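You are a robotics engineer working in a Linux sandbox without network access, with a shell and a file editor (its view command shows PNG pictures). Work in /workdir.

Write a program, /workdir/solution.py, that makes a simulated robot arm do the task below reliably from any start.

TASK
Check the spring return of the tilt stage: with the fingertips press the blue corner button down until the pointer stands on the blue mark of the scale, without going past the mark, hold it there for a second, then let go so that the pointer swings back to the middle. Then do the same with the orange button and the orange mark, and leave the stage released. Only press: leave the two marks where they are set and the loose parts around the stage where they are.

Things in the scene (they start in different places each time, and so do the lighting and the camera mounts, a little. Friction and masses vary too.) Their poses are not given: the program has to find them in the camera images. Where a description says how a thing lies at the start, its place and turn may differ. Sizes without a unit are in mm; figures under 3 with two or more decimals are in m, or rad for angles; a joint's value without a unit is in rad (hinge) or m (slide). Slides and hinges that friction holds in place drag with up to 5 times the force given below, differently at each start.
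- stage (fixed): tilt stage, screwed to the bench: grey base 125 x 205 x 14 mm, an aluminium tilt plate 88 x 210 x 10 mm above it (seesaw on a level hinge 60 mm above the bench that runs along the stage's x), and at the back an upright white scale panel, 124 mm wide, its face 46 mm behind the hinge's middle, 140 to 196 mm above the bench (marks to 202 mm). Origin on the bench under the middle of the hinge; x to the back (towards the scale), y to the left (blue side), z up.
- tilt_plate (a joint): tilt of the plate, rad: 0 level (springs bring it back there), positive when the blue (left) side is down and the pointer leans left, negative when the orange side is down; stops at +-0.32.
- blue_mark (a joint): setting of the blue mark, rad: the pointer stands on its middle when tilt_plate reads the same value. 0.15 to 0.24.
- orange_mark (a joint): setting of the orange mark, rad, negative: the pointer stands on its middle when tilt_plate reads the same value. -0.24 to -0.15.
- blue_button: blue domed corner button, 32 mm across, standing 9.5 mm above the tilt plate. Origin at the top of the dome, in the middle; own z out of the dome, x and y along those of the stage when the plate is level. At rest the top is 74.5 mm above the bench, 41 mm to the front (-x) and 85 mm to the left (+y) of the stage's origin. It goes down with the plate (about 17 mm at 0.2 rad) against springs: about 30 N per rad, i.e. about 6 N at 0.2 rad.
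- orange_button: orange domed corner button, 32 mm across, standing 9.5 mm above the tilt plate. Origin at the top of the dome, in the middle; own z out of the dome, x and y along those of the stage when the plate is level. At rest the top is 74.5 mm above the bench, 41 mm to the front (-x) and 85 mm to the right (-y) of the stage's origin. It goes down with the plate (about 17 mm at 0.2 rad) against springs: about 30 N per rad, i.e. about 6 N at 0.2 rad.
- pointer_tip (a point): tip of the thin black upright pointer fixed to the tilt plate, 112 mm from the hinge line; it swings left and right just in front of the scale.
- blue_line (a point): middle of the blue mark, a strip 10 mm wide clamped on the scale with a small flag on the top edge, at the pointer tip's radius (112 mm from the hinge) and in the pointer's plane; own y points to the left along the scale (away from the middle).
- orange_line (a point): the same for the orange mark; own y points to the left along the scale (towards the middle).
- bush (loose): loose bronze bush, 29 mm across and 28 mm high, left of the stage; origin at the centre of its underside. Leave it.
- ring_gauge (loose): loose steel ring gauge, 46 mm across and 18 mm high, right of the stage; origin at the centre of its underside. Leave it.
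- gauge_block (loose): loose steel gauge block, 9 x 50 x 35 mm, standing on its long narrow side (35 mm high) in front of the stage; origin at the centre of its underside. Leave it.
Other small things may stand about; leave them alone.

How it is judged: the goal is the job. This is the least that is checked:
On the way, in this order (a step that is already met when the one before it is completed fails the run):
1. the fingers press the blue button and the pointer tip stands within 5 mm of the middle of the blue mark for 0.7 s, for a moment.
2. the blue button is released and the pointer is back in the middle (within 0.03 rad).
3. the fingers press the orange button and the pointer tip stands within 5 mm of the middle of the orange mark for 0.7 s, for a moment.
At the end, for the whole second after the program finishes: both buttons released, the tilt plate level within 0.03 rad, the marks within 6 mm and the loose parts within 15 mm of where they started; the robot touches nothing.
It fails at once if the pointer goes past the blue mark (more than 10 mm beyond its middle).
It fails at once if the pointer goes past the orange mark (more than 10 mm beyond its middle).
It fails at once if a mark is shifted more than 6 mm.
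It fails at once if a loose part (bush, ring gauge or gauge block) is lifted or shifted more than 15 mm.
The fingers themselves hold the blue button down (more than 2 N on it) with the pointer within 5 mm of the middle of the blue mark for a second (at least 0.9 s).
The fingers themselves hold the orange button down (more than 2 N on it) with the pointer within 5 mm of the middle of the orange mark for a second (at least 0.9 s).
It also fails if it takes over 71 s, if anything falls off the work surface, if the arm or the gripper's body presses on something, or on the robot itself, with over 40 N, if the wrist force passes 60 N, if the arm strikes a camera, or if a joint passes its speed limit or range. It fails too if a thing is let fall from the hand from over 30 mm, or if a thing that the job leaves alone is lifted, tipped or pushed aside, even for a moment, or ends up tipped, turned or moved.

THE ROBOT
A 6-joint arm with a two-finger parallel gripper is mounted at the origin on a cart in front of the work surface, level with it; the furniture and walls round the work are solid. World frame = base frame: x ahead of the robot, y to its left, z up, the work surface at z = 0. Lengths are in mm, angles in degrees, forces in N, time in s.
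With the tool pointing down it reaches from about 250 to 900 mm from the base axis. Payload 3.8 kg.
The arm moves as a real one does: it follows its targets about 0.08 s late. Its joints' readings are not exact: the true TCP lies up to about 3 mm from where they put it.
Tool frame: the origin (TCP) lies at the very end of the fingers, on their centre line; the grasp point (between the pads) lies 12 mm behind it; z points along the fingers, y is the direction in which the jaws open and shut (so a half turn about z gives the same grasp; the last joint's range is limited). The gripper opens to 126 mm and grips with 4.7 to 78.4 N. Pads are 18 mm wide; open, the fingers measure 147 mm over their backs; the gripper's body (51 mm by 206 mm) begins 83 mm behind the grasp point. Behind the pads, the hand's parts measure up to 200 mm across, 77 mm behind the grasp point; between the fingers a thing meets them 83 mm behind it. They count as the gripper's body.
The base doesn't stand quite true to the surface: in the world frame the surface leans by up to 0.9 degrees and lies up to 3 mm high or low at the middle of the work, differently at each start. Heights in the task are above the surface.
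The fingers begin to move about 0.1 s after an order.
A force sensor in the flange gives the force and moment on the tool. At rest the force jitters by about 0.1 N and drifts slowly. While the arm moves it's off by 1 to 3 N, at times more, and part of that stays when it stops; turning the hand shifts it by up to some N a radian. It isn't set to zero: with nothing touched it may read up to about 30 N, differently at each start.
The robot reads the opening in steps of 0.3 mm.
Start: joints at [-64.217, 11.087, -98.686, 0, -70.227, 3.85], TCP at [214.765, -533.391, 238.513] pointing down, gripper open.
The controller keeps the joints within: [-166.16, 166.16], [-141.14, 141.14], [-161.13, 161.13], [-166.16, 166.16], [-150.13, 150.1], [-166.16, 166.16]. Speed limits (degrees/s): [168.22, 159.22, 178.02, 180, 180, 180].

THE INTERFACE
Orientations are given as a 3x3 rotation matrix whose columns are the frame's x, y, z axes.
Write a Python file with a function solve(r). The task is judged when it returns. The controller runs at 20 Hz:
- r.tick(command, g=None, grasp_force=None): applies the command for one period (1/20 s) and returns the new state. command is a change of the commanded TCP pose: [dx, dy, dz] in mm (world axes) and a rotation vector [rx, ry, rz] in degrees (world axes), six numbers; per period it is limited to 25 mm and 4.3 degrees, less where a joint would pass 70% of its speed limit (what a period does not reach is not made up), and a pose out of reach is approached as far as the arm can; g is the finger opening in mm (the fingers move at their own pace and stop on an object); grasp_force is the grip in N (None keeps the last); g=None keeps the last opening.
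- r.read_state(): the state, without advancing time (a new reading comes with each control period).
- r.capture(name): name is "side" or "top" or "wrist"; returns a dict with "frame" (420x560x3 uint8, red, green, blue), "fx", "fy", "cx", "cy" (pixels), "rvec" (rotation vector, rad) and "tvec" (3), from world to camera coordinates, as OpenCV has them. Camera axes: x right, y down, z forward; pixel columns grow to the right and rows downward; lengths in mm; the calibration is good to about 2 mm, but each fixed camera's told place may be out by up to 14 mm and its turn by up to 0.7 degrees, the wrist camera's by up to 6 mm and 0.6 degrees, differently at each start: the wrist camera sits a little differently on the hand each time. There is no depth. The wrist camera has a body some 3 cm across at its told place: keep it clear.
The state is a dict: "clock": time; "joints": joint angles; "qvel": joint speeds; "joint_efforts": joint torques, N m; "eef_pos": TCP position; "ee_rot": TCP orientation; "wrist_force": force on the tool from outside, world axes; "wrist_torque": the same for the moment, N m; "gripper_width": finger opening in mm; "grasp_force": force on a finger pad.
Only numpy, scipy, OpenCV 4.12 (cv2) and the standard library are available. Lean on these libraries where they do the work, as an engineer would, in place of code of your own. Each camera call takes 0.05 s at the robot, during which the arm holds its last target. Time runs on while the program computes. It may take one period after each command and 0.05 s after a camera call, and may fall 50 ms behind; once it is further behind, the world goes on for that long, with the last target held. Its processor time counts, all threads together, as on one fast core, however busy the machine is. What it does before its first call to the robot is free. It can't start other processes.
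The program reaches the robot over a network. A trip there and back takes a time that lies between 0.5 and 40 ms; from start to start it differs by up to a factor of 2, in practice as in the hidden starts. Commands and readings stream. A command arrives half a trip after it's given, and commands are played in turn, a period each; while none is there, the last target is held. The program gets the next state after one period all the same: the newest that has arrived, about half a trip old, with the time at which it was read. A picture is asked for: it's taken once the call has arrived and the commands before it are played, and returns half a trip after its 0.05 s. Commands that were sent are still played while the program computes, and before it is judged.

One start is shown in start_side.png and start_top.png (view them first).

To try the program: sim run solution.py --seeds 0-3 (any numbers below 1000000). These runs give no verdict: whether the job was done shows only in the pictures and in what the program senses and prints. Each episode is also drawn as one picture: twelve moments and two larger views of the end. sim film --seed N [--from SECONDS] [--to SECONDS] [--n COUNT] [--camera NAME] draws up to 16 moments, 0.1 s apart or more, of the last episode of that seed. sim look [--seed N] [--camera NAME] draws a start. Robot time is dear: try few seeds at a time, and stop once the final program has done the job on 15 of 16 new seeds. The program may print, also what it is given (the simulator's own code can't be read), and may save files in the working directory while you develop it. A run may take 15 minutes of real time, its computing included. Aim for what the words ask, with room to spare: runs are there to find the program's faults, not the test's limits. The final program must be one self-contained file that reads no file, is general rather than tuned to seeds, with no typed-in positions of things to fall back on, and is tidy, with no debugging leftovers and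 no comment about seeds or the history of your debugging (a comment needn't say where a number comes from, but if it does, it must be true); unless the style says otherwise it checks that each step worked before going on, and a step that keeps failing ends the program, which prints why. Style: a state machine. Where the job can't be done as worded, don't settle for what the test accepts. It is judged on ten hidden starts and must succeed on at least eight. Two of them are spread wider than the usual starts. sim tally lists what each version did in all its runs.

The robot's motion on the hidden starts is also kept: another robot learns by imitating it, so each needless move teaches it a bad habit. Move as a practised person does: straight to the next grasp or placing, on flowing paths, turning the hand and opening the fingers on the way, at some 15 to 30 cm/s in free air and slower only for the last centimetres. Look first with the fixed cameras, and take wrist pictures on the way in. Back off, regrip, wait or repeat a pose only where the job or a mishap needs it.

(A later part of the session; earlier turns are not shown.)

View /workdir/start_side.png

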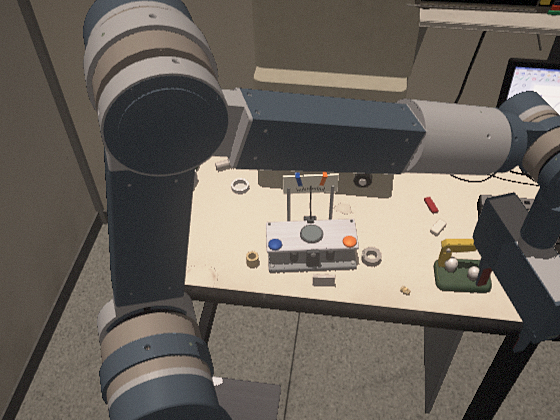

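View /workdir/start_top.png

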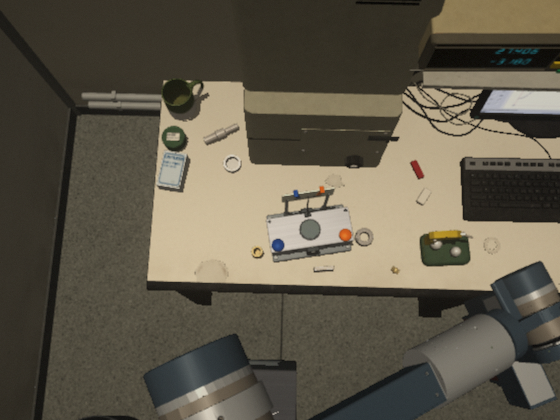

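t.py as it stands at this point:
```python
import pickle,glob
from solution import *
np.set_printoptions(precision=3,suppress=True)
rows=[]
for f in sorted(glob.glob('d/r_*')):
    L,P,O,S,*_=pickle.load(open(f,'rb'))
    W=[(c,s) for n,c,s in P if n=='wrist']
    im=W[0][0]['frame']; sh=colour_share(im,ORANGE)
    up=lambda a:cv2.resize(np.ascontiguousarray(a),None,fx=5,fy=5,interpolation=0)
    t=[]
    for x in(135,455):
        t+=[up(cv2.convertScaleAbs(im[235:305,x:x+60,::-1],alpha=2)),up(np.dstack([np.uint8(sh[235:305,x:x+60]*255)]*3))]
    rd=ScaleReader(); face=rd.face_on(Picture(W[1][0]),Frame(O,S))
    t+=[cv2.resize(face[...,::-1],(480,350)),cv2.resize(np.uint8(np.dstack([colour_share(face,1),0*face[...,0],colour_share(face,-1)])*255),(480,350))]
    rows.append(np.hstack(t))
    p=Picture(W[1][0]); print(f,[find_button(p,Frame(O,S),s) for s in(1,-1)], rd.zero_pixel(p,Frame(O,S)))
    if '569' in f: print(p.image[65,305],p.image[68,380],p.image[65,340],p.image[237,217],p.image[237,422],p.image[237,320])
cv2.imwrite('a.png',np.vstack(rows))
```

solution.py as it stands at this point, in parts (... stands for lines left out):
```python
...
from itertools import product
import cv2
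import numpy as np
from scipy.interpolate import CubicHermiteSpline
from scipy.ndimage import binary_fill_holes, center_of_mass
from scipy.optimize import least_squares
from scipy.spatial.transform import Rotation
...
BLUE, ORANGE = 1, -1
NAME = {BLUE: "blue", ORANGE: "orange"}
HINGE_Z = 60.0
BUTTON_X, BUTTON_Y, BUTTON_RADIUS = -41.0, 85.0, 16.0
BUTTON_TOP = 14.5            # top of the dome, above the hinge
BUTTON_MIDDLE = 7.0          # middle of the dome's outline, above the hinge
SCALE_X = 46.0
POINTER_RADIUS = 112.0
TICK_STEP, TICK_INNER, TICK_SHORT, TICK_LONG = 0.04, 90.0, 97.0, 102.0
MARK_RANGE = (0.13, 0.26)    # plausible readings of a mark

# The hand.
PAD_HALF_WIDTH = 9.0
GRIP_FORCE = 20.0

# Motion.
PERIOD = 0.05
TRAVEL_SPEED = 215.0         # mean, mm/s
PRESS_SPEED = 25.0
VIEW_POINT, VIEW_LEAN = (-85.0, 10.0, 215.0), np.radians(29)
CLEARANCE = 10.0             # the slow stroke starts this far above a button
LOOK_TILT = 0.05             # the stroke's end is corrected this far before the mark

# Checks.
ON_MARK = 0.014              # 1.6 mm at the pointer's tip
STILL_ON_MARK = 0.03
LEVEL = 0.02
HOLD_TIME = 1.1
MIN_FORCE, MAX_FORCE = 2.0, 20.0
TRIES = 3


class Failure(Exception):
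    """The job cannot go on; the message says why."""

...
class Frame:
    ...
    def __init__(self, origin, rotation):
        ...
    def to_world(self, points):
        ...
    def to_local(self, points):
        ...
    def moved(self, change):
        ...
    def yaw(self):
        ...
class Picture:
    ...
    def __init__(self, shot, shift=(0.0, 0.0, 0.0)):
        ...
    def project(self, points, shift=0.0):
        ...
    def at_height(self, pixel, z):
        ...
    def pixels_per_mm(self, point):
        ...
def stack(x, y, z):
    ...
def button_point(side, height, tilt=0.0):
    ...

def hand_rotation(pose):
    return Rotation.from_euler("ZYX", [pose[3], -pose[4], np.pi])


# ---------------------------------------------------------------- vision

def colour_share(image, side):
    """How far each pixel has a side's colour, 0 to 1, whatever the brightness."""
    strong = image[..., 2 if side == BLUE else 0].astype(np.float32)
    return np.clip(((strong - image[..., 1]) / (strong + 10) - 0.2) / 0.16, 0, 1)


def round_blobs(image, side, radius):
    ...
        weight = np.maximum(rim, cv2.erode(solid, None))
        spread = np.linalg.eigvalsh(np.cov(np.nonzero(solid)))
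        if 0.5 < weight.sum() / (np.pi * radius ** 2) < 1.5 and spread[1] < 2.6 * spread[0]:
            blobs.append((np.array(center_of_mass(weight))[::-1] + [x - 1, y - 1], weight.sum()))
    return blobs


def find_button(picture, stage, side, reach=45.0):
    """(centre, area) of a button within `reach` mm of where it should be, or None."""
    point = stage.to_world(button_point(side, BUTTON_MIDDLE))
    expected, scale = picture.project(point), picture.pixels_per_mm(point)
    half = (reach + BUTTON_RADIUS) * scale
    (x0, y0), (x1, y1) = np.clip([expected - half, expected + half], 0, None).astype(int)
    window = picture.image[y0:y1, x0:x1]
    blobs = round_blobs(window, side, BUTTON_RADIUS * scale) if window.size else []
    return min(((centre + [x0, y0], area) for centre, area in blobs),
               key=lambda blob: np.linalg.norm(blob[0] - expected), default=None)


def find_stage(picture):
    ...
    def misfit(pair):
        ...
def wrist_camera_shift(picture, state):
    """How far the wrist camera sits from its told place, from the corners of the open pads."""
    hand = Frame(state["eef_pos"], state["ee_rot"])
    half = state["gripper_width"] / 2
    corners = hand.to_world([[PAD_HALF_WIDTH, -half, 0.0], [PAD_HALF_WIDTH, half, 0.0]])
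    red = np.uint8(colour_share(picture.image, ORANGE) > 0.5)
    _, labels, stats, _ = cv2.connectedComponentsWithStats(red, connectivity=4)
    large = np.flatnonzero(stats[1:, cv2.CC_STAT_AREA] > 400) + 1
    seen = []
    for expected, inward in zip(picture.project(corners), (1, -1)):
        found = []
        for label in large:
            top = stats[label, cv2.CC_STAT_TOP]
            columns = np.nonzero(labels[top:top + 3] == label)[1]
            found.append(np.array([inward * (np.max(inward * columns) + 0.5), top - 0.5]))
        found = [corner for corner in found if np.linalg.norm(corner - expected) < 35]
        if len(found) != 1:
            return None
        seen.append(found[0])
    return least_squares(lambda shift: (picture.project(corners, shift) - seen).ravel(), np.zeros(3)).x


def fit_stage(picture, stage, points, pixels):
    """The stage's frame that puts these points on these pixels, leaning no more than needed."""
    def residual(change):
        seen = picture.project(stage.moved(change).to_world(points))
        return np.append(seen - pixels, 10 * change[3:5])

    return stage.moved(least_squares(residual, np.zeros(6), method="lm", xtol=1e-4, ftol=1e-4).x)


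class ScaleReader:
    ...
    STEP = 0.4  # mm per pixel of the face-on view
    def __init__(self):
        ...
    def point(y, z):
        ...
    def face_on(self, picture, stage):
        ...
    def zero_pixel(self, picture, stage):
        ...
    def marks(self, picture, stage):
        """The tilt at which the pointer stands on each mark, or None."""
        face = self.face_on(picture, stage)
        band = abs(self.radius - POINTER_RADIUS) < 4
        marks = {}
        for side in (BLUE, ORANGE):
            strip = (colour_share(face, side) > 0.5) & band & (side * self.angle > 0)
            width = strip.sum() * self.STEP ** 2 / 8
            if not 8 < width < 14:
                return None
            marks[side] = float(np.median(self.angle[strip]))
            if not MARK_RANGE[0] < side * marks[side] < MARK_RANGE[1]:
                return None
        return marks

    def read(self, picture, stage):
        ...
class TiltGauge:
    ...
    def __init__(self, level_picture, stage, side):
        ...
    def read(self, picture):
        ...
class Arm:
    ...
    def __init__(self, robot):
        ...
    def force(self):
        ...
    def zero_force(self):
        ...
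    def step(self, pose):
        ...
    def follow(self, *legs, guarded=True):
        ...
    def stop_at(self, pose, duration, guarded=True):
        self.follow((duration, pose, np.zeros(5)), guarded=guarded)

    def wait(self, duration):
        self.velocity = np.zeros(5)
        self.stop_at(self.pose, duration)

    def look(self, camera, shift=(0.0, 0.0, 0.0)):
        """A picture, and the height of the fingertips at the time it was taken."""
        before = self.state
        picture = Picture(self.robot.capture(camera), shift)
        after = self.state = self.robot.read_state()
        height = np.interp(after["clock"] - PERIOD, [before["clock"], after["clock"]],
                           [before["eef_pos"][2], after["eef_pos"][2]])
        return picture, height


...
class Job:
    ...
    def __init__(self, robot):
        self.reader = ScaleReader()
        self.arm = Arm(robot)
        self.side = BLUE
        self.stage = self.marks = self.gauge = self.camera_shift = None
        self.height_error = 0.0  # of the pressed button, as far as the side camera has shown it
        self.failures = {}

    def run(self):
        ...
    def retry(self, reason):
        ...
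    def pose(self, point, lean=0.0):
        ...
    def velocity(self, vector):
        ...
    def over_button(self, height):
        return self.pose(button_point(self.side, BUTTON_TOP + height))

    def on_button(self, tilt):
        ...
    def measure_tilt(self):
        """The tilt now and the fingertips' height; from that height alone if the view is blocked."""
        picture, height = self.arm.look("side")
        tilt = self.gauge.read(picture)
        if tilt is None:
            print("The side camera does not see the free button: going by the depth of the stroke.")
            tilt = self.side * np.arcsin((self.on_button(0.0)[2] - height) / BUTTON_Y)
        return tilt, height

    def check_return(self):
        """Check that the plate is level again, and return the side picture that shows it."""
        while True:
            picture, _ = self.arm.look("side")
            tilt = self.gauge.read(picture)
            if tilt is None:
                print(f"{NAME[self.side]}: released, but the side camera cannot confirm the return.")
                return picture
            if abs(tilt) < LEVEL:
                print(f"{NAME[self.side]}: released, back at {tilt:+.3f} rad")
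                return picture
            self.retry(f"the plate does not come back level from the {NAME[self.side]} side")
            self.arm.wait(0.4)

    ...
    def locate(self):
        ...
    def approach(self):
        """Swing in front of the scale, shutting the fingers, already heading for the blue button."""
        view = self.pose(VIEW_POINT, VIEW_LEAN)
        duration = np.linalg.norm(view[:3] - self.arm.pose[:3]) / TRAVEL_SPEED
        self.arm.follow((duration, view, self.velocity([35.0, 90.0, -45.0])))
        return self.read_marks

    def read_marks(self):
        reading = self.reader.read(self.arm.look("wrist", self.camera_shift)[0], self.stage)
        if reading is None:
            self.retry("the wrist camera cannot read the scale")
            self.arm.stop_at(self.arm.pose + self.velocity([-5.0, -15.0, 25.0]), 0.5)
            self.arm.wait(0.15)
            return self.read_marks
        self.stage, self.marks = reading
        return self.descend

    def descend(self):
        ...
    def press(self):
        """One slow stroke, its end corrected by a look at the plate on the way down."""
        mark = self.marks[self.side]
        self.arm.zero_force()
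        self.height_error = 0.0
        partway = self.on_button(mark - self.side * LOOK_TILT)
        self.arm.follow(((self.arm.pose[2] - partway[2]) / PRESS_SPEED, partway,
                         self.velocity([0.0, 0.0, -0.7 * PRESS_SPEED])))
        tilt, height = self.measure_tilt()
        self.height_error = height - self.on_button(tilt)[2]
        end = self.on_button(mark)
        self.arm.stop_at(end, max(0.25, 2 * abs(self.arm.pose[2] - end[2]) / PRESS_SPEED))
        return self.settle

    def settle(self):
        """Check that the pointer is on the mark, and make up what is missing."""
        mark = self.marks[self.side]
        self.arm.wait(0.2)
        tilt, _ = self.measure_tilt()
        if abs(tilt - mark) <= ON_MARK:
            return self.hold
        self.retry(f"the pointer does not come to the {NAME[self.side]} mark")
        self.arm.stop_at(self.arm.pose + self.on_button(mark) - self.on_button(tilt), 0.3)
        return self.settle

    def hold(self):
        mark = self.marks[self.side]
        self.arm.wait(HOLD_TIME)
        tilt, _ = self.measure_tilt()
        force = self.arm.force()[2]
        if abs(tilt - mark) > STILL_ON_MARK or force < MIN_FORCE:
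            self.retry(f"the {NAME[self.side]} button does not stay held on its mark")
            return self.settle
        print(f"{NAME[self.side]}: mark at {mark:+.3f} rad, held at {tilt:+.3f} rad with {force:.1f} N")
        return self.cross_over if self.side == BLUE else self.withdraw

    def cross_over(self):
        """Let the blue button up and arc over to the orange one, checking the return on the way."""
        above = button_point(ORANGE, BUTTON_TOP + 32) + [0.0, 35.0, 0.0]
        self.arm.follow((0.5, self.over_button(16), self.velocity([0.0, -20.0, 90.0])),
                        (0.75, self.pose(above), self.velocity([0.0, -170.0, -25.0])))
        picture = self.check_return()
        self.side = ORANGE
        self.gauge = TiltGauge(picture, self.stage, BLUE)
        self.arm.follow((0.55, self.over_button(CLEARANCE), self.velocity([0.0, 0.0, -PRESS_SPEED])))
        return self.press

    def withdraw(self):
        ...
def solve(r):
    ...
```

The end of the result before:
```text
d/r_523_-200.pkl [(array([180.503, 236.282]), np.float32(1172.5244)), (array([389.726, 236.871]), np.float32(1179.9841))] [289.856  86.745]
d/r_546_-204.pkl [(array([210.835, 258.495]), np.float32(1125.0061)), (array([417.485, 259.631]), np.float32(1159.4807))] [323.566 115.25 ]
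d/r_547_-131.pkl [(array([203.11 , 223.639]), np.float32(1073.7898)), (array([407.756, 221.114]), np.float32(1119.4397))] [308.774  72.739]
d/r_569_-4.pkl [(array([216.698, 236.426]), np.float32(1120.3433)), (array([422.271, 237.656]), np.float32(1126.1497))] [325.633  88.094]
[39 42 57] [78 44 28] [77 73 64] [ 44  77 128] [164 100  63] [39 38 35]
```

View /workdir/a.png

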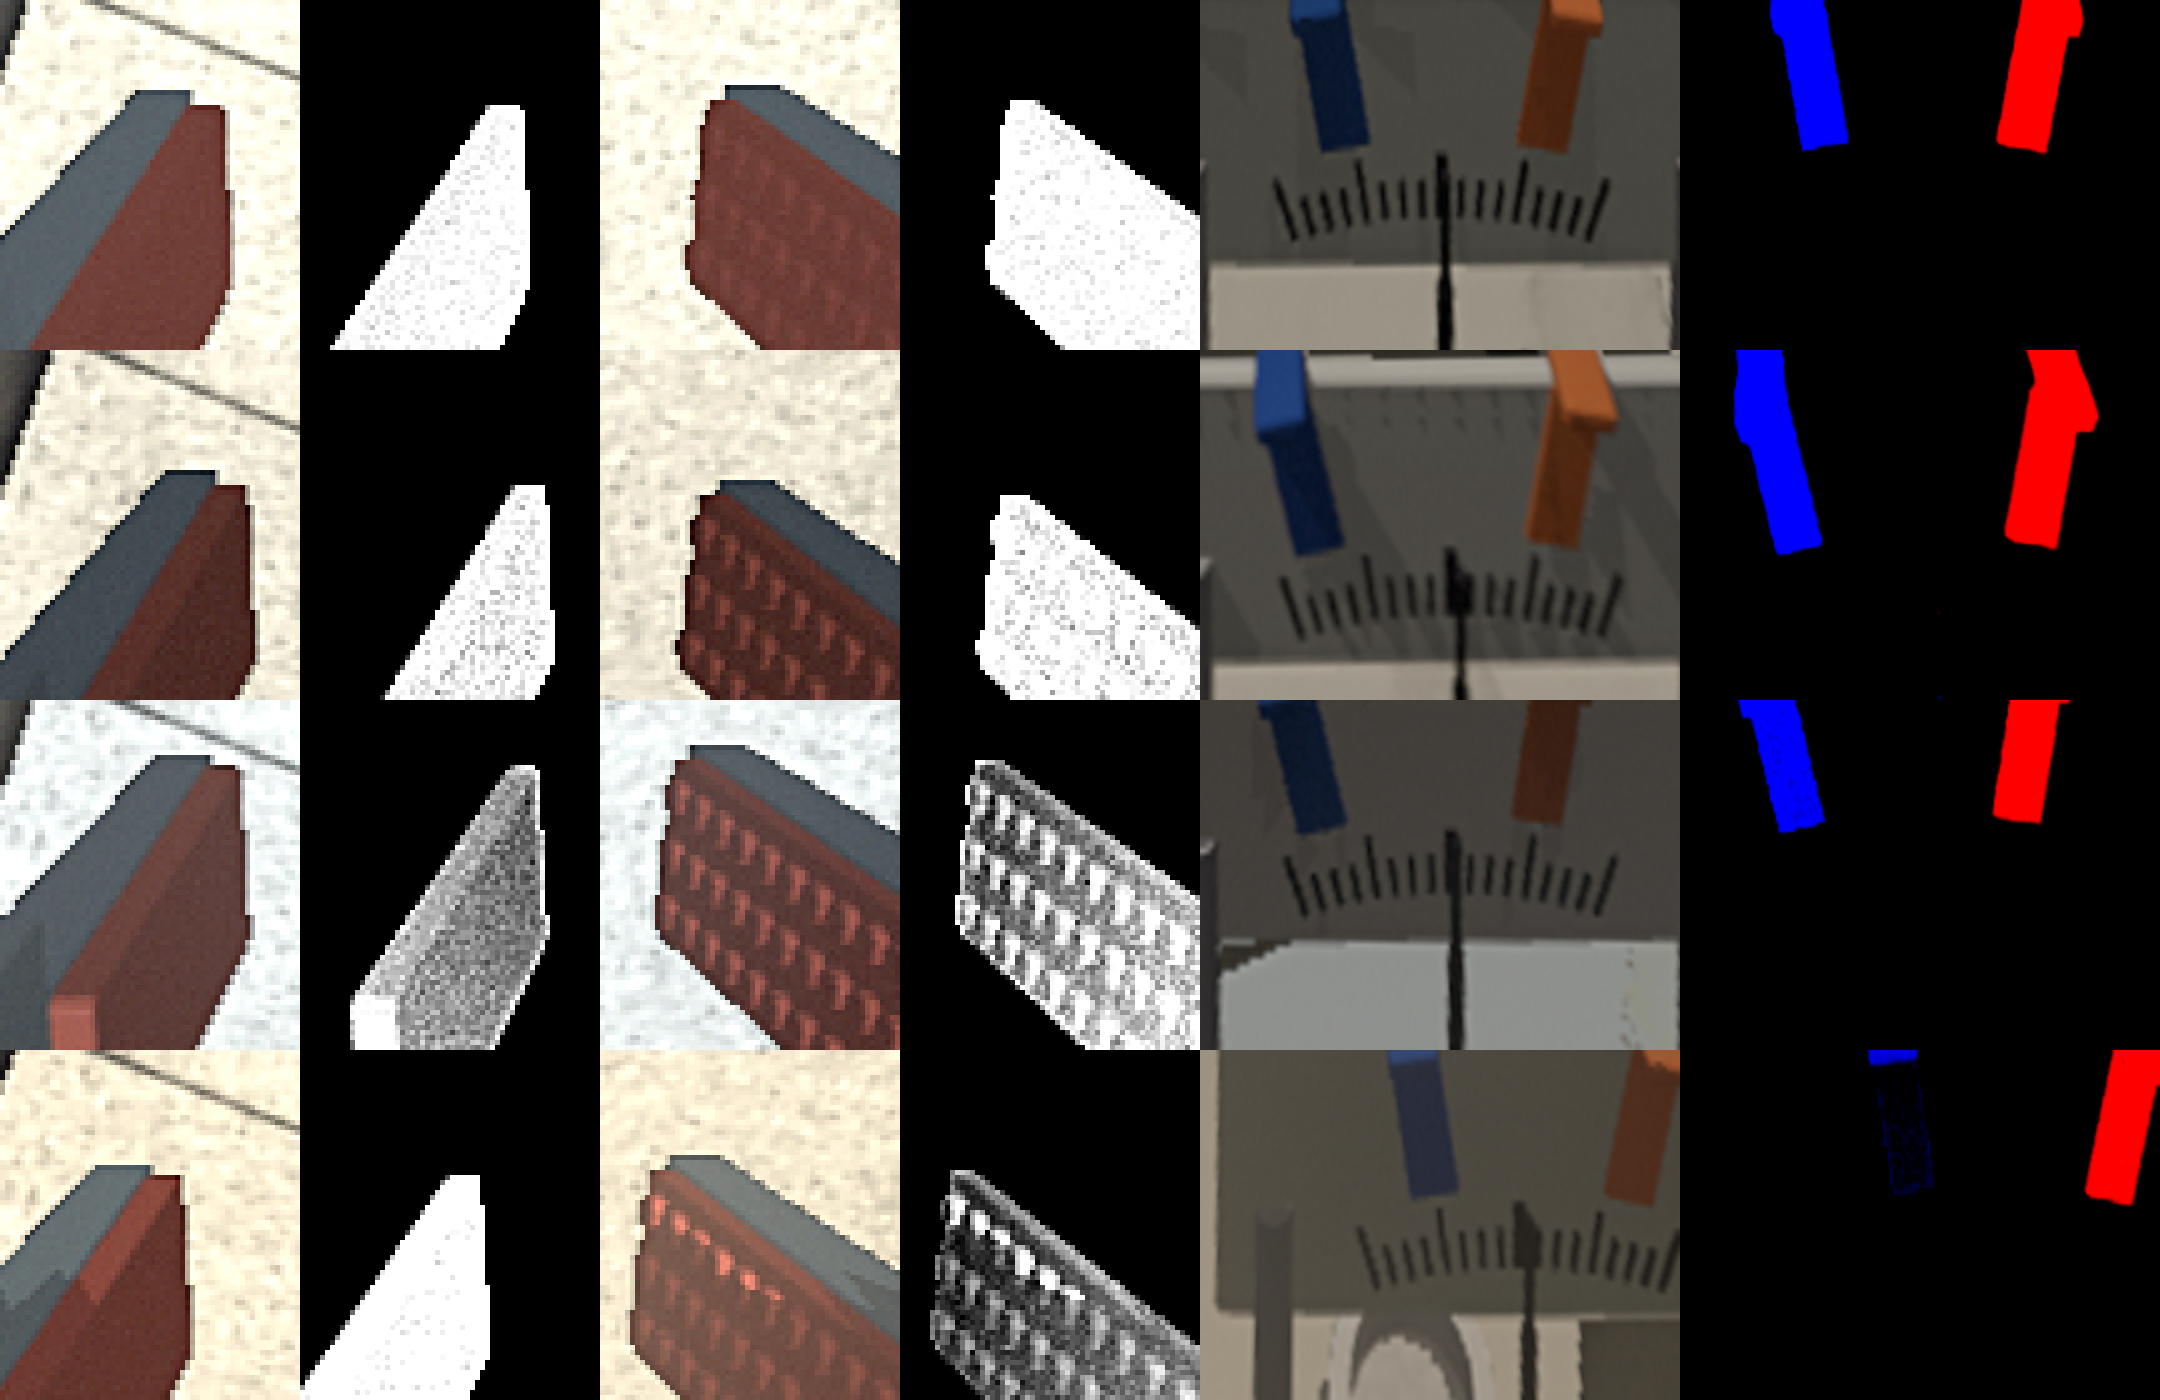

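```bash
cd /workdir; python3 - <<'E'
s=open('solution.py').read()
def R(a,b):
    global s
    assert s.count(a)==1,a
    s=s.replace(a,b)
def B(a,b,new):
    global s
    i=s.index(a); j=s.index(b,i); s=s[:i]+new+s[j:]
B("def colour_share","def find_button",'''def colourfulness(image, side):
    """How strongly each pixel has a side's colour, nearly whatever the brightness."""
    strong = image[..., 2 if side == BLUE else 0].astype(np.float32)
    return (strong - image[..., 1]) / (strong + 10)


def round_blobs(image, side, radius):
    """(centre, area) of each round blob of a side's colour with about this radius in pixels."""
    colour = colourfulness(image, side)
    for threshold in (0.28, 0.2, 0.13):  # glare washes the colours out
        _, labels, stats, _ = cv2.connectedComponentsWithStats(np.uint8(colour > threshold), connectivity=4)
        blobs = []
        for label in np.flatnonzero(stats[1:, cv2.CC_STAT_AREA] > radius ** 2) + 1:
            x, y, w, h, _ = stats[label]
            if min(x, y, image.shape[1] - x - w, image.shape[0] - y - h) < 2 or max(w, h) > 3 * radius:
                continue
            box = np.s_[y - 2:y + h + 2, x - 2:x + w + 2]
            solid = np.uint8(binary_fill_holes(labels[box] == label))
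            grown = cv2.dilate(solid, None)
            inside, outside = np.median(colour[box][solid > 0]), np.median(colour[box][grown == 0])
            if inside - outside < 0.12:
                continue
            share = np.clip(2.5 * (colour[box] - outside) / (inside - outside) - 0.75, 0, 1)
            weight = np.maximum(grown * share, cv2.erode(solid, None))
            spread = np.linalg.eigvalsh(np.cov(np.nonzero(solid)))
            if 0.5 < weight.sum() / (np.pi * radius ** 2) < 1.5 and spread[1] < 2.6 * spread[0]:
                blobs.append((np.array(center_of_mass(weight))[::-1] + [x - 2, y - 2], weight.sum()))
        if blobs:
            return blobs
    return []


''')
B("    corners = hand.to_world","def fit_stage",'''    corners = hand.to_world(np.array([[PAD_HALF_WIDTH, y, PAD_END] for y in (-half, half)]))
    seen = []
    for expected, inward in zip(picture.project(corners), (1, -1)):
        x0, y0 = np.round(expected).astype(int) - [35, 25]
        redness = colourfulness(picture.image[y0:y0 + 70, x0:x0 + 70], ORANGE)
        _, red = cv2.threshold(np.uint8(np.clip(redness, 0, 0.25) * 1000), 0, 1, cv2.THRESH_OTSU)
        count, labels, stats, _ = cv2.connectedComponentsWithStats(red, connectivity=4)
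        if count < 2:
            return None
        pad = 1 + stats[1:, cv2.CC_STAT_AREA].argmax()
        top = stats[pad, cv2.CC_STAT_TOP]
        columns = np.nonzero(labels[top:top + 4] == pad)[1]
        seen.append([x0 + inward * (np.max(inward * columns) + 0.5), y0 + top - 0.5])
    fit = least_squares(lambda shift: (picture.project(corners, shift) - seen).ravel(), np.zeros(3))
    return fit.x if abs(fit.fun).max() < 3 and abs(fit.x).max() < 9 else None


''')
B("            strip = (colour_share","            if not MARK_RANGE",'''            half = band & (side * self.angle > 0) & (side * self.angle < 0.34)
            colour = colourfulness(face, side)[half]
            panel, mark = np.percentile(colour, [35, 88])
            strip = colour > (panel + mark) / 2
            width = strip.mean() * 0.34 * POINTER_RADIUS
            if mark - panel < 0.08 or not 8 < width < 14:
                return None
            marks[side] = float(np.median(self.angle[half][strip]))
''')
R("PAD_HALF_WIDTH = 9.0\n","PAD_HALF_WIDTH = 9.0\nPAD_END = -1.5               # the red pads end just short of the fingertips\n")
B("LOOK_TILT","\n\n# Checks","LOOK_AT = (0.4, 0.78)        # shares of the stroke at which its end is corrected")
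B('''        """One slow stroke''',"        end = self.on_button(mark)",'''        """One slow stroke, its end corrected by looks at the plate on the way down."""
        mark = self.marks[self.side]
        self.arm.zero_force()
        for share in LOOK_AT:
            partway = self.on_button(share * mark)
            drop = self.arm.pose[2] - partway[2]
            if drop > 1:
                self.arm.follow((drop / PRESS_SPEED, partway, self.velocity([0.0, 0.0, -0.8 * PRESS_SPEED])))
                tilt, height = self.measure_tilt()
                self.height_error += height - self.on_button(tilt)[2]
''')
open('solution.py','w').write(s)
E
cat > t.py <<'E'
import pickle,glob,time
from solution import *
np.set_printoptions(precision=2,suppress=True,linewidth=170)
rd=ScaleReader()
for f in sorted(glob.glob('d/r_*')):
    L,P,O,S,*_=pickle.load(open(f,'rb'))
    W=[(c,s) for n,c,s in P if n=='wrist']
    st=find_stage(Picture(P[0][1])); sh=wrist_camera_shift(Picture(W[0][0]),W[0][1])
    t=time.process_time(); r=rd.read(Picture(W[1][0],sh),st); t=time.process_time()-t
    print(f,sh,r[0].origin,r[0].origin-O,r[1],t)
    Sd=[(Picture(c),s) for n,c,s in P if n=='side']
    if not Sd: continue
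    for sd in (-1,1):
        g=TiltGauge(Sd[0][0],r[0],sd); print('  ',[None if g.read(p) is None else round(g.read(p).item(),3) for p,s in Sd])
    print('  ',[round(s['eef_pos'][2].item(),1) for p,s in Sd])
    cz=P[0][2]['eef_pos'][2]+np.cumsum([c[2] for c,s in L]); z=np.array([s['eef_pos'][2] for c,s in L])
    still=[i for i in range(10,len(L)) if np.ptp(cz[i-10:i+1])<1e-6]; print('  z-cmd',(z-cz)[still][::8],P[0][2]['eef_pos'])
E
python3 t.py
```

```text
d/r_523_-200.pkl [ 0.07 -0.32  3.61] [ 522.58 -200.87   -4.28] [-0.73 -0.06  1.3 ] {1: 0.1787528713255466, -1: -0.18721690120572507} 0.03993021699999999
   [0.0, 0.102, 0.164, 0.164, 0.0, None, None, None, -0.002]
   [0.0, None, None, None, 0.0, -0.126, -0.18, -0.18, -0.002]
   [95.2, 60.6, 55.9, 56.0, 107.0, 57.9, 54.9, 54.9, 114.1]
  z-cmd [1.02 1.02 1.02 1.43 1.43] [ 214.44 -532.65  237.41]
d/r_546_-204.pkl [-0.98 -3.9   0.43] [ 546.11 -204.04   -4.38] [-0.74  0.24  1.33] {1: 0.24368778604698768, -1: -0.18081859519816781} 0.03941821300000026
   [0.0, 0.184, 0.238, 0.24, 0.004, None, None, None, 0.002]
   [0.0, None, None, None, -0.002, -0.13, -0.17, -0.17, -0.002]
   [94.5, 55.5, 52.3, 52.3, 107.2, 58.3, 56.0, 56.0, 114.2]
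  z-cmd [1.24 1.24 1.24 1.32 1.33] [ 214.44 -532.66  237.41]
d/r_547_-131.pkl [-0.02  2.7  -2.37] [ 542.98 -132.08   -0.13] [-4.45 -0.59  9.6 ] {1: 0.24278652383226149, -1: -0.15963189250024024} 0.037497485000000275
   [0.0, 0.276, 0.298, 0.244, 0.244, 0.0, None, None, None, None, 0.0]
   [0.0, None, None, None, None, -0.004, -0.206, -0.218, -0.168, -0.168, -0.004]
   [89.3, 50.9, 50.0, 54.4, 54.4, 103.9, 57.9, 57.7, 61.7, 61.7, 112.0]
  z-cmd [-5.49 -5.48 -5.48 -6.03 -6.03] [ 214.69 -533.2   237.96]
d/r_569_-4.pkl [ 4.19 -2.16  2.35] [576.64 -21.32  -4.11] [  7.59 -17.31  -4.11] {1: 0.16544951976415645, -1: -0.21071850906932665} 0.041792436000000155
```

```bash
cd /workdir; cat > u.py <<'E'
import pickle,sys,numpy as np
from scipy.spatial.transform import Rotation as Rot
np.set_printoptions(precision=1,suppress=True,linewidth=170)
L,P,O,S,*_=pickle.load(open(sys.argv[1],'rb'))
c=P[0][2]['eef_pos']+np.cumsum([c[:3] for c,s in L],0); R=Rot.from_matrix(P[0][2]['ee_rot']); t0=0
for i,(d,s) in enumerate(L):
    R=Rot.from_rotvec(d[3:],degrees=True)*R
    if i%int(sys.argv[2])==0 or s['clock']-t0>.06: print(i,'%.2f %.2f'%(s['clock'],s['clock']-t0),d,S.T@(c[i]-O),S.T@(s['eef_pos']-c[i]),(Rot.from_matrix(s['ee_rot'])*R.inv()).as_rotvec(True),s['wrist_force'])
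    t0=s['clock']
E
python3 u.py d/r_547_-131.pkl 3
```

```text
0 0.17 0.17 [ 0.3  0.5  0.  -0.  -0.   0.1] [-207.2 -480.8  242.4] [ 0.  -0.7  0.2] [ 0.   0.  -0.1] [-4.8 -0.6 -1.9]
3 0.33 0.05 [ 1.7  3.4  0.1 -0.2 -0.1  0.4] [-205.7 -472.8  242.6] [-0.9 -8.3  0.6] [ 0.4  0.2 -0.9] [-6.1 -1.2 -1.8]
6 0.47 0.05 [ 3.   5.8  0.1 -0.4 -0.2  0.8] [-202.7 -456.   243.1] [ -1.5 -13.1   0.4] [ 0.6  0.2 -1.5] [-5.3 -0.4 -2.1]
9 0.62 0.05 [ 4.1  8.   0.2 -0.5 -0.3  1. ] [-198.3 -431.8  243.7] [ -2.6 -14.6   0. ] [ 0.9  0.3 -1.8] [-5.  -1.9 -1.4]
12 0.78 0.05 [ 5.   9.7  0.2 -0.6 -0.4  1.3] [-192.7 -401.4  244.4] [ -3.  -17.8   0.4] [ 1.1  0.4 -2.2] [-5.4 -0.7 -1.2]
15 0.93 0.05 [ 5.8 11.1  0.1 -0.7 -0.5  1.4] [-186.2 -365.9  245. ] [ -3.7 -20.5   0.4] [ 1.2  0.6 -2.5] [-4.6  0.2 -2.4]
18 1.07 0.05 [ 6.4 12.1  0.  -0.7 -0.6  1.5] [-178.8 -326.5  245.4] [ -4.4 -22.6   0.6] [ 1.2  0.8 -2.8] [-4.2 -0.2 -0.3]
21 1.23 0.05 [ 6.8 12.8 -0.1 -0.7 -0.6  1.6] [-170.7 -284.5  245.5] [ -4.8 -23.9   0.8] [ 1.2  0.9 -2.9] [-4.6 -1.6 -1.5]
24 1.38 0.05 [ 7.  13.1 -0.2 -0.6 -0.7  1.6] [-162.2 -241.   245.2] [ -5.  -24.1   1.1] [ 1.2  0.9 -2.8] [-3.3 -0.8 -2.6]
27 1.52 0.05 [ 7.  13.1 -0.4 -0.5 -0.7  1.6] [-153.5 -197.3  244.5] [ -5.3 -24.4   1.5] [ 1.   1.  -2.8] [-4.9 -2.2 -3. ]
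30 1.68 0.05 [ 6.9 12.6 -0.6 -0.4 -0.7  1.5] [-144.7 -154.5  243.2] [ -5.4 -23.8   2. ] [ 0.9  1.  -2.6] [-5.2 -0.7 -0.7]
33 1.82 0.05 [ 6.6 11.8 -0.8 -0.4 -0.7  1.3] [-136.  -113.8  241.3] [ -5.3 -22.4   2.6] [ 0.7  0.9 -2.4] [-3.4 -1.6 -2.3]
36 1.98 0.05 [ 6.1 10.7 -1.1 -0.3 -0.6  1.1] [-127.5  -76.5  238.6] [ -5.2 -20.3   3.1] [ 0.6  0.8 -2. ] [-3.4 -1.4 -1. ]
39 2.12 0.05 [ 5.4  9.2 -1.4 -0.2 -0.5  0.9] [-119.6  -43.7  235. ] [ -4.9 -17.5   3.7] [ 0.5  0.6 -1.6] [-4.9 -1.  -0.6]
42 2.27 0.05 [ 4.6  7.3 -1.7 -0.1 -0.3  0.6] [-112.4  -16.7  230.4] [ -4.3 -13.9   6.8] [ 0.3  0.  -1. ] [-5.3 -0.9 -1.9]
45 2.42 0.05 [ 3.6  5.  -2.1 -0.  -0.1  0.2] [-106.     3.4  224.7] [-3.6 -9.6  8.7] [ 0.2 -0.4 -0.4] [-3.8 -1.8 -1.1]
47 2.58 0.11 [ 3.4  3.8 -2.9  0.1  0.2  0. ] [-101.9   13.   219.8] [-2.8 -3.   6.9] [ 0.1 -0.7  0.2] [-3.7 -0.7 -1.2]
48 2.63 0.05 [ 4.   3.9 -4.   0.2  0.6  0. ] [-99.2  17.9 215.9] [-4.9 -6.3  8.6] [-0.1 -1.2  0.1] [-4.5 -2.4  0.8]
51 2.78 0.05 [ 5.2  4.  -6.7  0.5  1.6  0. ] [-88.2  33.6 198.5] [ -9.8 -10.8  11. ] [-1.  -2.9  0.3] [-5.3 -2.1 -0.6]
54 2.93 0.05 [ 5.7  3.8 -8.2  0.6  2.1  0. ] [-74.9  49.6 175.4] [ -9.3 -10.6  15.1] [-1.4 -4.   0.2] [-4.8  0.  -0.2]
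57 3.08 0.05 [ 5.4  3.2 -8.6  0.7  2.2  0. ] [-61.4  64.3 150. ] [-8.3 -8.9 16.2] [-1.5 -4.2  0.3] [-3.9 -1.5 -2.2]
60 3.23 0.05 [ 4.2  2.4 -7.9  0.6  1.8  0. ] [-49.9  76.  125.7] [-6.6 -4.7 14.9] [-1.3 -3.7  0.6] [-2.3 -1.5 -2.2]
63 3.38 0.05 [ 2.2  1.2 -6.   0.3  1.   0. ] [-42.4  83.2 105.9] [-3.  -1.6 11.4] [-1.  -2.4  0.6] [-0.8 -0.7 -1.4]
66 3.60 0.12 [-0.1  0.  -3.3  0.   0.  -0. ] [-40.8  84.8  93.5] [-0.1  1.6  2.2] [-0.3 -0.2  0.5] [-2.8 -1.  -2.6]
69 3.75 0.05 [-0.  0. -2.  0.  0. -0.] [-40.8  84.8  86.3] [0.4 1.1 8.1] [-0.2 -0.2  0.3] [-3.2 -1.2 -0.5]
72 3.90 0.05 [-0.   0.  -1.3  0.   0.   0. ] [-40.8  84.8  82.2] [1.  0.4 5.3] [-0.1 -0.2  0.1] [-3.3 -1.3 -2.6]
75 4.05 0.05 [-0.   0.1 -1.4  0.   0.   0. ] [-40.8  84.9  78.2] [ 0.4 -0.1  3.7] [-0.  -0.1  0. ] [-2.4 -0.1 -0.2]
78 4.20 0.05 [-0.   0.1 -1.4  0.   0.   0. ] [-40.8  85.2  74. ] [ 0.5 -0.1  3.5] [-0.  -0.1  0. ] [-2.2  1.2  1.7]
81 4.35 0.05 [-0.   0.1 -1.4  0.   0.   0. ] [-40.8  85.4  69.8] [ 0.6 -0.3  3.2] [ 0.  -0.1 -0. ] [-2.3  3.   3.1]
84 4.50 0.05 [-0.   0.1 -1.3  0.   0.   0. ] [-40.8  85.7  65.9] [ 0.7 -0.5  3. ] [ 0.  -0.1 -0. ] [-1.7  3.9  4.2]
87 4.65 0.05 [-0.   0.1 -1.2  0.   0.   0. ] [-40.8  85.9  62.2] [ 0.7 -0.8  2.9] [ 0.  -0.1 -0. ] [-2.1  1.1  5.9]
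90 4.80 0.05 [-0.  0. -1.  0.  0.  0.] [-40.8  86.   59.1] [ 0.7 -1.   2.7] [ 0.  -0.1 -0. ] [-3.  -5.5  8.1]
92 4.96 0.11 [-0.  -0.  -0.5  0.   0.   0. ] [-40.8  86.   57.7] [ 0.7 -1.   1.5] [-0.  -0.1 -0. ] [-3.2 -9.2  9.2]
93 5.01 0.05 [-0.  -0.   0.2  0.   0.   0. ] [-40.8  85.9  57.8] [ 0.7 -1.   1.1] [-0.  -0.1 -0. ] [-3.6 -9.2  8.9]
96 5.16 0.05 [ 0.  -0.   1.2  0.   0.   0. ] [-40.8  85.8  60.6] [ 0.7 -0.9 -1.8] [-0.  -0.1 -0. ] [-3.3 -9.8  9. ]
99 5.31 0.05 [ 0.  -0.   0.7  0.   0.   0. ] [-40.8  85.8  63.6] [ 0.7 -0.8 -4.8] [-0.  -0.1 -0. ] [-3.2 -9.8  8.9]
102 5.46 0.05 [0. 0. 0. 0. 0. 0.] [-40.8  85.8  63.9] [ 0.6 -0.9 -5. ] [-0. -0. -0.] [ 0.4 -9.3  8.7]
105 5.67 0.12 [0.  0.  0.4 0.  0.  0. ] [-40.8  85.8  64.2] [ 0.6 -0.9 -5.4] [-0. -0. -0.] [ 0.2 -9.5  8.9]
108 5.83 0.05 [0.1 0.1 1.2 0.  0.  0. ] [-40.8  86.1  67.4] [ 0.5 -1.2 -7.4] [-0.  -0.1 -0. ] [ 3.2 -6.9  7.4]
111 5.97 0.05 [0. 0. 0. 0. 0. 0.] [-40.8  86.3  68.7] [ 0.3 -1.3 -5.9] [ 0.  -0.1 -0. ] [ 5.2 -1.4  5.6]
114 6.12 0.05 [0. 0. 0. 0. 0. 0.] [-40.8  86.3  68.7] [ 0.3 -1.3 -5.5] [ 0.  -0.1 -0. ] [ 5.  -0.3  4.8]
115 6.23 0.11 [0. 0. 0. 0. 0. 0.] [-40.8  86.3  68.7] [ 0.3 -1.3 -5.5] [ 0.  -0.1 -0. ] [ 4.9 -0.3  4.9]
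117 6.33 0.05 [0. 0. 0. 0. 0. 0.] [-40.8  86.3  68.7] [ 0.3 -1.3 -5.5] [ 0.  -0.1 -0. ] [ 4.7 -0.2  5. ]
120 6.48 0.05 [0. 0. 0. 0. 0. 0.] [-40.8  86.3  68.7] [ 0.3 -1.3 -5.5] [ 0.  -0.1 -0. ] [ 4.8 -0.2  4.8]
123 6.63 0.05 [0. 0. 0. 0. 0. 0.] [-40.8  86.3  68.7] [ 0.3 -1.3 -5.5] [ 0.  -0.1 -0. ] [ 4.7 -0.5  5.1]
126 6.78 0.05 [0. 0. 0. 0. 0. 0.] [-40.8  86.3  68.7] [ 0.3 -1.3 -5.5] [ 0.  -0.1 -0. ] [ 4.7 -0.2  5.1]
129 6.93 0.05 [0. 0. 0. 0. 0. 0.] [-40.8  86.3  68.7] [ 0.3 -1.3 -5.5] [ 0.  -0.1 -0. ] [ 5.  -0.1  4.8]
132 7.08 0.05 [0. 0. 0. 0. 0. 0.] [-40.8  86.3  68.7] [ 0.3 -1.3 -5.5] [ 0.  -0.1 -0. ] [ 5.  -0.3  4.8]
135 7.23 0.05 [0. 0. 0. 0. 0. 0.] [-40.8  86.3  68.7] [ 0.3 -1.3 -5.5] [ 0.  -0.1 -0. ] [ 5.1 -0.2  5. ]
137 7.46 0.18 [0.  0.  0.2 0.  0.  0. ] [-40.8  86.3  68.9] [ 0.3 -1.4 -5.7] [ 0.  -0.1 -0. ] [ 5.  -0.2  5.1]
138 7.51 0.05 [0.  0.1 0.6 0.  0.  0. ] [-40.8  86.4  69.6] [ 0.3 -1.5 -6.3] [ 0.  -0.1 -0. ] [5.1 0.  4.7]
141 7.66 0.05 [0.1 0.1 2.  0.  0.  0. ] [-40.8  86.8  74.1] [-1.  -2.2 -9.7] [ 0.   0.1 -0. ] [4.1 0.2 4.2]
144 7.81 0.05 [-0.  -0.4  3.3  0.   0.   0. ] [-40.8  86.2  82.7] [ -2.   -1.9 -12.5] [ 0.   0.2 -0. ] [ 2.1 -1.8  1.4]
147 7.96 0.05 [-0.5 -2.   4.2  0.   0.   0. ] [-40.8  82.7  95. ] [ -4.3   0.9 -13.4] [ 0.   0.6 -0. ] [-3.7  0.1 -2.7]
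150 8.11 0.05 [-2.1 -7.   2.6  0.   0.   0. ] [-40.8  65.6 104.3] [-1.3 12.3 -6.3] [0.  0.1 0.2] [-3.2 -0.8 -2. ]
153 8.26 0.05 [ -3.  -10.1   1.2   0.    0.    0. ] [-40.8  36.8 109.1] [ 2.6 18.7  0.1] [-0.  -0.4  0.2] [-2.2 -0.1 -0.9]
156 8.41 0.05 [ -3.4 -11.2   0.1   0.    0.    0. ] [-40.8   2.5 110.4] [ 5.1 20.6  3.8] [-0.1 -0.6  0.1] [-4.8 -1.2 -1.7]
159 8.56 0.05 [ -3.2 -10.3  -0.7   0.    0.    0. ] [-40.8 -31.1 108.9] [ 4.1 18.7  4.9] [-0.1 -0.5 -0. ] [-4.6 -1.8 -2.1]
162 8.78 0.12 [-2.3 -7.5 -1.4  0.   0.   0. ] [-40.8 -58.1 105.4] [2.2 5.5 7.1] [-0.1 -0.3 -0.4] [-2.5 -1.9 -1.1]
165 8.93 0.05 [-1.3 -4.2 -2.2  0.   0.   0. ] [-40.8 -74.5  99.3] [2.6 8.6 9.4] [-0.1 -0.5  0. ] [-3.2 -0.9 -0.9]
168 9.07 0.05 [-0.6 -1.8 -2.3  0.   0.   0. ] [-40.8 -82.6  92.3] [0.8 3.3 6.4] [-0.  -0.2 -0.1] [-3.  -2.3 -0.8]
171 9.22 0.05 [-0.2 -0.4 -1.8  0.   0.   0. ] [-40.8 -85.1  86.2] [-0.1  0.5  3.7] [ 0.  -0.  -0.1] [-1.8 -2.2 -0.6]
174 9.38 0.05 [-0.  -0.  -1.3  0.   0.   0. ] [-40.8 -85.3  82.2] [-0.1 -0.   2.4] [ 0. -0. -0.] [-3.3 -1.8  0.1]
177 9.53 0.05 [-0.1 -0.1 -1.3  0.   0.   0. ] [-40.8 -85.5  78.3] [0.1 0.2 2.9] [ 0.  -0.1 -0. ] [-4.  -3.6  0.9]
180 9.68 0.05 [-0.1 -0.1 -1.3  0.   0.   0. ] [-40.8 -85.8  74.3] [0.3 0.4 3. ] [-0.  -0.1  0. ] [-4.4 -5.2  2.5]
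183 9.82 0.05 [-0.1 -0.1 -1.2  0.   0.   0. ] [-40.8 -86.1  70.6] [0.3 0.3 2.7] [-0.  -0.1  0. ] [-2.7 -0.7  3.2]
186 9.97 0.05 [-0.  -0.  -1.1  0.   0.   0. ] [-40.8 -86.3  67.3] [0.4 0.4 2.5] [ 0.  -0.1  0. ] [-1.7  3.   5.2]
189 10.18 0.11 [-0.  -0.  -0.5  0.   0.   0. ] [-40.8 -86.3  64.9] [0.4 0.5 1.2] [ 0.  -0.1  0. ] [-1.4  6.   6.8]
192 10.33 0.05 [ 0.  -0.   0.9  0.   0.   0. ] [-40.8 -86.4  66.3] [ 0.5  0.6 -0.6] [ 0.  -0.1  0. ] [-2.4  5.9  7.2]
195 10.48 0.05 [ 0.  -0.   1.1  0.   0.   0. ] [-40.8 -86.4  69.6] [ 0.5  0.6 -4. ] [ 0.  -0.1  0. ] [-1.8  6.   7.1]
198 10.63 0.05 [ 0.  -0.   0.2  0.   0.   0. ] [-40.8 -86.5  71.5] [ 0.3  0.6 -5.7] [ 0.  -0.1  0. ] [1.2 4.4 6.1]
201 10.78 0.05 [0. 0. 0. 0. 0. 0.] [-40.8 -86.5  71.5] [ 0.3  0.6 -5.1] [ 0.  -0.1  0. ] [1.4 3.6 5.8]
203 10.95 0.12 [ 0.  -0.   0.4  0.   0.   0. ] [-40.8 -86.5  71.8] [ 0.3  0.6 -5.4] [ 0.  -0.1  0. ] [1.4 3.8 6.1]
204 11.00 0.05 [ 0.  -0.   0.9  0.   0.   0. ] [-40.8 -86.5  72.8] [ 0.3  0.7 -6.4] [ 0.  -0.1  0. ] [1.8 3.6 5.7]
207 11.15 0.05 [ 0.  -0.   0.9  0.   0.   0. ] [-40.8 -86.6  76.1] [-0.1  0.7 -7.9] [ 0.  -0.1  0. ] [ 3.1 -2.7  4.4]
210 11.30 0.05 [0. 0. 0. 0. 0. 0.] [-40.8 -86.6  76.5] [-1.1  0.4 -6.1] [0. 0. 0.] [1.6 0.  3.6]
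213 11.51 0.11 [0. 0. 0. 0. 0. 0.] [-40.8 -86.6  76.5] [-1.1  0.4 -6.1] [0. 0. 0.] [2.2 0.4 3.6]
216 11.66 0.05 [0. 0. 0. 0. 0. 0.] [-40.8 -86.6  76.5] [-1.1  0.4 -6.1] [0. 0. 0.] [2.2 0.6 3.7]
219 11.81 0.05 [0. 0. 0. 0. 0. 0.] [-40.8 -86.6  76.5] [-1.1  0.4 -6.1] [0. 0. 0.] [2.4 0.4 3.9]
222 11.96 0.05 [0. 0. 0. 0. 0. 0.] [-40.8 -86.6  76.5] [-1.1  0.4 -6.1] [0. 0. 0.] [2.  0.5 3.9]
225 12.11 0.05 [0. 0. 0. 0. 0. 0.] [-40.8 -86.6  76.5] [-1.1  0.4 -6.1] [0. 0. 0.] [2.1 0.4 3.7]
228 12.26 0.05 [0. 0. 0. 0. 0. 0.] [-40.8 -86.6  76.5] [-1.1  0.4 -6.1] [0. 0. 0.] [2.3 0.8 3.7]
231 12.41 0.05 [0. 0. 0. 0. 0. 0.] [-40.8 -86.6  76.5] [-1.1  0.4 -6.1] [0. 0. 0.] [2.2 0.3 4.1]
234 12.56 0.05 [0. 0. 0. 0. 0. 0.] [-40.8 -86.6  76.5] [-1.1  0.4 -6.1] [0. 0. 0.] [2.1 0.4 3.4]
235 12.73 0.18 [0.  0.  0.4 0.  0.  0. ] [-40.8 -86.5  76.9] [-1.1  0.3 -6.4] [0. 0. 0.] [2.4 0.4 3.5]
237 12.83 0.05 [0.1 0.  1.7 0.  0.  0. ] [-40.8 -86.5  79.7] [-1.6  0.2 -9.1] [0.1 0.1 0. ] [ 2.4 -2.6  2.4]
240 12.98 0.05 [0.1 0.1 3.1 0.  0.  0. ] [-40.8 -86.2  87.7] [ -3.7   0.1 -11.2] [0.2 0.4 0. ] [-0.7 -1.1  0. ]
243 13.13 0.05 [0.1 0.1 3.6 0.  0.  0. ] [-40.8 -85.9  98.1] [-2.2 -0.3 -8.5] [0.1 0.2 0. ] [-2.9 -1.9 -2.5]
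246 13.28 0.05 [0.1 0.1 3.3 0.  0.  0. ] [-40.8 -85.6 108.6] [-0.3 -0.7 -5.6] [ 0. -0.  0.] [-2.8 -0.3 -1.6]
249 13.43 0.05 [0.1 0.1 2.3 0.  0.  0. ] [-40.8 -85.3 116.6] [ 0.1 -1.  -3.3] [-0.  -0.1 -0. ] [-3.  -0.5 -2.4]
252 13.58 0.05 [0.  0.  0.4 0.  0.  0. ] [-40.8 -85.2 119.8] [ 0.3 -1.1 -0.2] [-0.  -0.1 -0.1] [-3.  -1.1 -1.6]
```

```bash
cd /workdir; python3 - <<'E'
s=open('solution.py').read()
def R(a,b):
    global s
    assert s.count(a)==1,a
    s=s.replace(a,b)
R("MIN_FORCE, MAX_FORCE = 2.0, 20.0","MIN_FORCE, MAX_FORCE = 2.0, 25.0")
R("\n\n# Checks","\nSTOP_SHORT = 0.6             # on the way down the arm comes to rest this far above its target\n\n# Checks")
R("        end = self.on_button(mark)\n","        end = self.on_button(mark) - [0, 0, STOP_SHORT, 0, 0]\n")
R("    def look(self, camera",'''    def creep_to(self, height):
        """Bring the measured height to this value; on reversing, the arm has some mm of play."""
        for _ in range(30):
            gap = height - self.state["eef_pos"][2]
            if abs(gap) < 0.4:
                break
            self.step(self.pose + [0, 0, np.clip(0.25 * gap, -0.7, 0.7), 0, 0])

    def look(self, camera''')
R('''        tilt, _ = self.measure_tilt()
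        if abs(tilt - mark) <= ON_MARK:''','''        tilt, height = self.measure_tilt()
        if abs(tilt - mark) <= ON_MARK:''')
R("self.arm.stop_at(self.arm.pose + self.on_button(mark) - self.on_button(tilt), 0.3)","self.arm.creep_to(height + self.on_button(mark)[2] - self.on_button(tilt)[2])")
R("button_point(self.side, BUTTON_TOP + height))","button_point(self.side, BUTTON_TOP + self.height_error + height))")
R("button_point(ORANGE, BUTTON_TOP + 32)","button_point(ORANGE, BUTTON_TOP + self.height_error + 32)")
R("# of the pressed button, as far","# of the buttons, as far")
R('''        if tilt is None:
            print("The side''','''        self.tilt_seen = tilt is not None
        if not self.tilt_seen:
            print("The side''')
R("        self.failures = {}\n","        self.tilt_seen = False\n        self.failures = {}\n")
R("or force < MIN_FORCE:","or not (self.tilt_seen or force > MIN_FORCE):")
R("    def hold(self):\n",'    def hold(self):\n        """Keep still for a second, then check that the pointer has stayed on the mark."""\n')
R("    def read_marks(self):\n",'    def read_marks(self):\n        """Read the marks and refine the stage\'s place; failing that, look from farther off."""\n')
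open('solution.py','w').write(s)
E
mkdir -p old; mv d/r_* old/; cat solution.py rec.py > dev.py && sim run dev.py --seeds 1,4,5,6,7,8
```

```text
seed 1: ran (14.01 s)
  peaks (forces smoothed over 0.04 s; joint_speed as a share of its limit): {'wrist_N': 7.8, 'joint_speed': 0.3}
  printed:
    blue: mark at +0.165 rad, held at +0.164 rad with 5.2 N
      height_error -0.57
    blue: released, back at -0.010 rad
    orange: mark at -0.211 rad, held at -0.210 rad with 7.2 N
      height_error 0.80
    orange: released, back at +0.000 rad
      shift [ 4.2 -2.2  2.4] stage [576.6 -21.3  -4.1] [ 0.7  1.6 17.9] {}
seed 4: ran (13.75 s)
  peaks (forces smoothed over 0.04 s; joint_speed as a share of its limit): {'wrist_N': 8.7, 'joint_speed': 0.34}
  printed:
    blue: mark at +0.243 rad, held at +0.242 rad with 8.1 N
      height_error -0.15
    blue: released, back at +0.000 rad
    orange: mark at -0.160 rad, held at -0.162 rad with 5.0 N
      height_error 0.45
    orange: released, back at +0.000 rad
      shift [-0.   2.7 -2.4] stage [ 5.430e+02 -1.321e+02 -1.000e-01] [ -0.1   1.4 -16.9] {}
seed 5: ran (13.62 s)
  peaks (forces smoothed over 0.04 s; joint_speed as a share of its limit): {'wrist_N': 7.89, 'joint_speed': 0.38}
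  printed:
    blue: mark at +0.191 rad, held at +0.186 rad with 6.3 N
      height_error -0.87
    blue: released, back at +0.002 rad
    orange: mark at -0.199 rad, held at -0.200 rad with 6.5 N
      height_error 0.51
    orange: released, back at -0.002 rad
      shift [-1.4  4.9  0.3] stage [ 467.2 -106.    -2.6] [ 1.2  0.8 -9.3] {}
seed 6: ran (12.98 s)
  peaks (forces smoothed over 0.04 s; joint_speed as a share of its limit): {'wrist_N': 8.22, 'joint_speed': 0.32}
  printed:
    blue: mark at +0.161 rad, held at +0.158 rad with 4.3 N
      height_error -1.56
    blue: released, back at +0.000 rad
    orange: mark at -0.227 rad, held at -0.214 rad with 7.2 N
      height_error 0.72
    orange: released, back at -0.002 rad
      shift [-1.6 -1.2  5.5] stage [ 533.7 -263.9   -0.7] [ 0.8  1.7 -5.2] {}
seed 7: ran (13.83 s)
  peaks (forces smoothed over 0.04 s; joint_speed as a share of its limit): {'wrist_N': 8.39, 'joint_speed': 0.3}
  printed:
    blue: mark at +0.246 rad, held at +0.244 rad with 7.8 N
      height_error -0.23
    blue: released, back at -0.008 rad
    orange: mark at -0.172 rad, held at -0.168 rad with 5.2 N
      height_error 0.23
    orange: released, back at -0.002 rad
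      shift [ 1.5 -0.4  3. ] stage [ 554.8 -153.3   -1.3] [  0.9   0.8 -11.2] {}
seed 8: ran (13.44 s)
  peaks (forces smoothed over 0.04 s; joint_speed as a share of its limit): {'wrist_N': 6.9, 'joint_speed': 0.36}
  printed:
    blue: mark at +0.179 rad, held at +0.182 rad with 6.1 N
      height_error -0.51
    blue: released, back at -0.004 rad
    orange: mark at -0.190 rad, held at -0.188 rad with 6.2 N
      height_error 0.55
    orange: released, back at -0.002 rad
      shift [ 1.9 -1.7  3. ] stage [483.9 -74.7  -2.7] [ 0.4  1.1 10.8] {}
seed 1 drawn, picture: /workdir/pics/film_12_1.png
seed 4 drawn, picture: /workdir/pics/film_12_4.png
seed 5 drawn, picture: /workdir/pics/film_12_5.png
seed 6 drawn, picture: /workdir/pics/film_12_6.png
seed 7 drawn, picture: /workdir/pics/film_12_7.png
seed 8 drawn, picture: /workdir/pics/film_12_8.png
6 run
```

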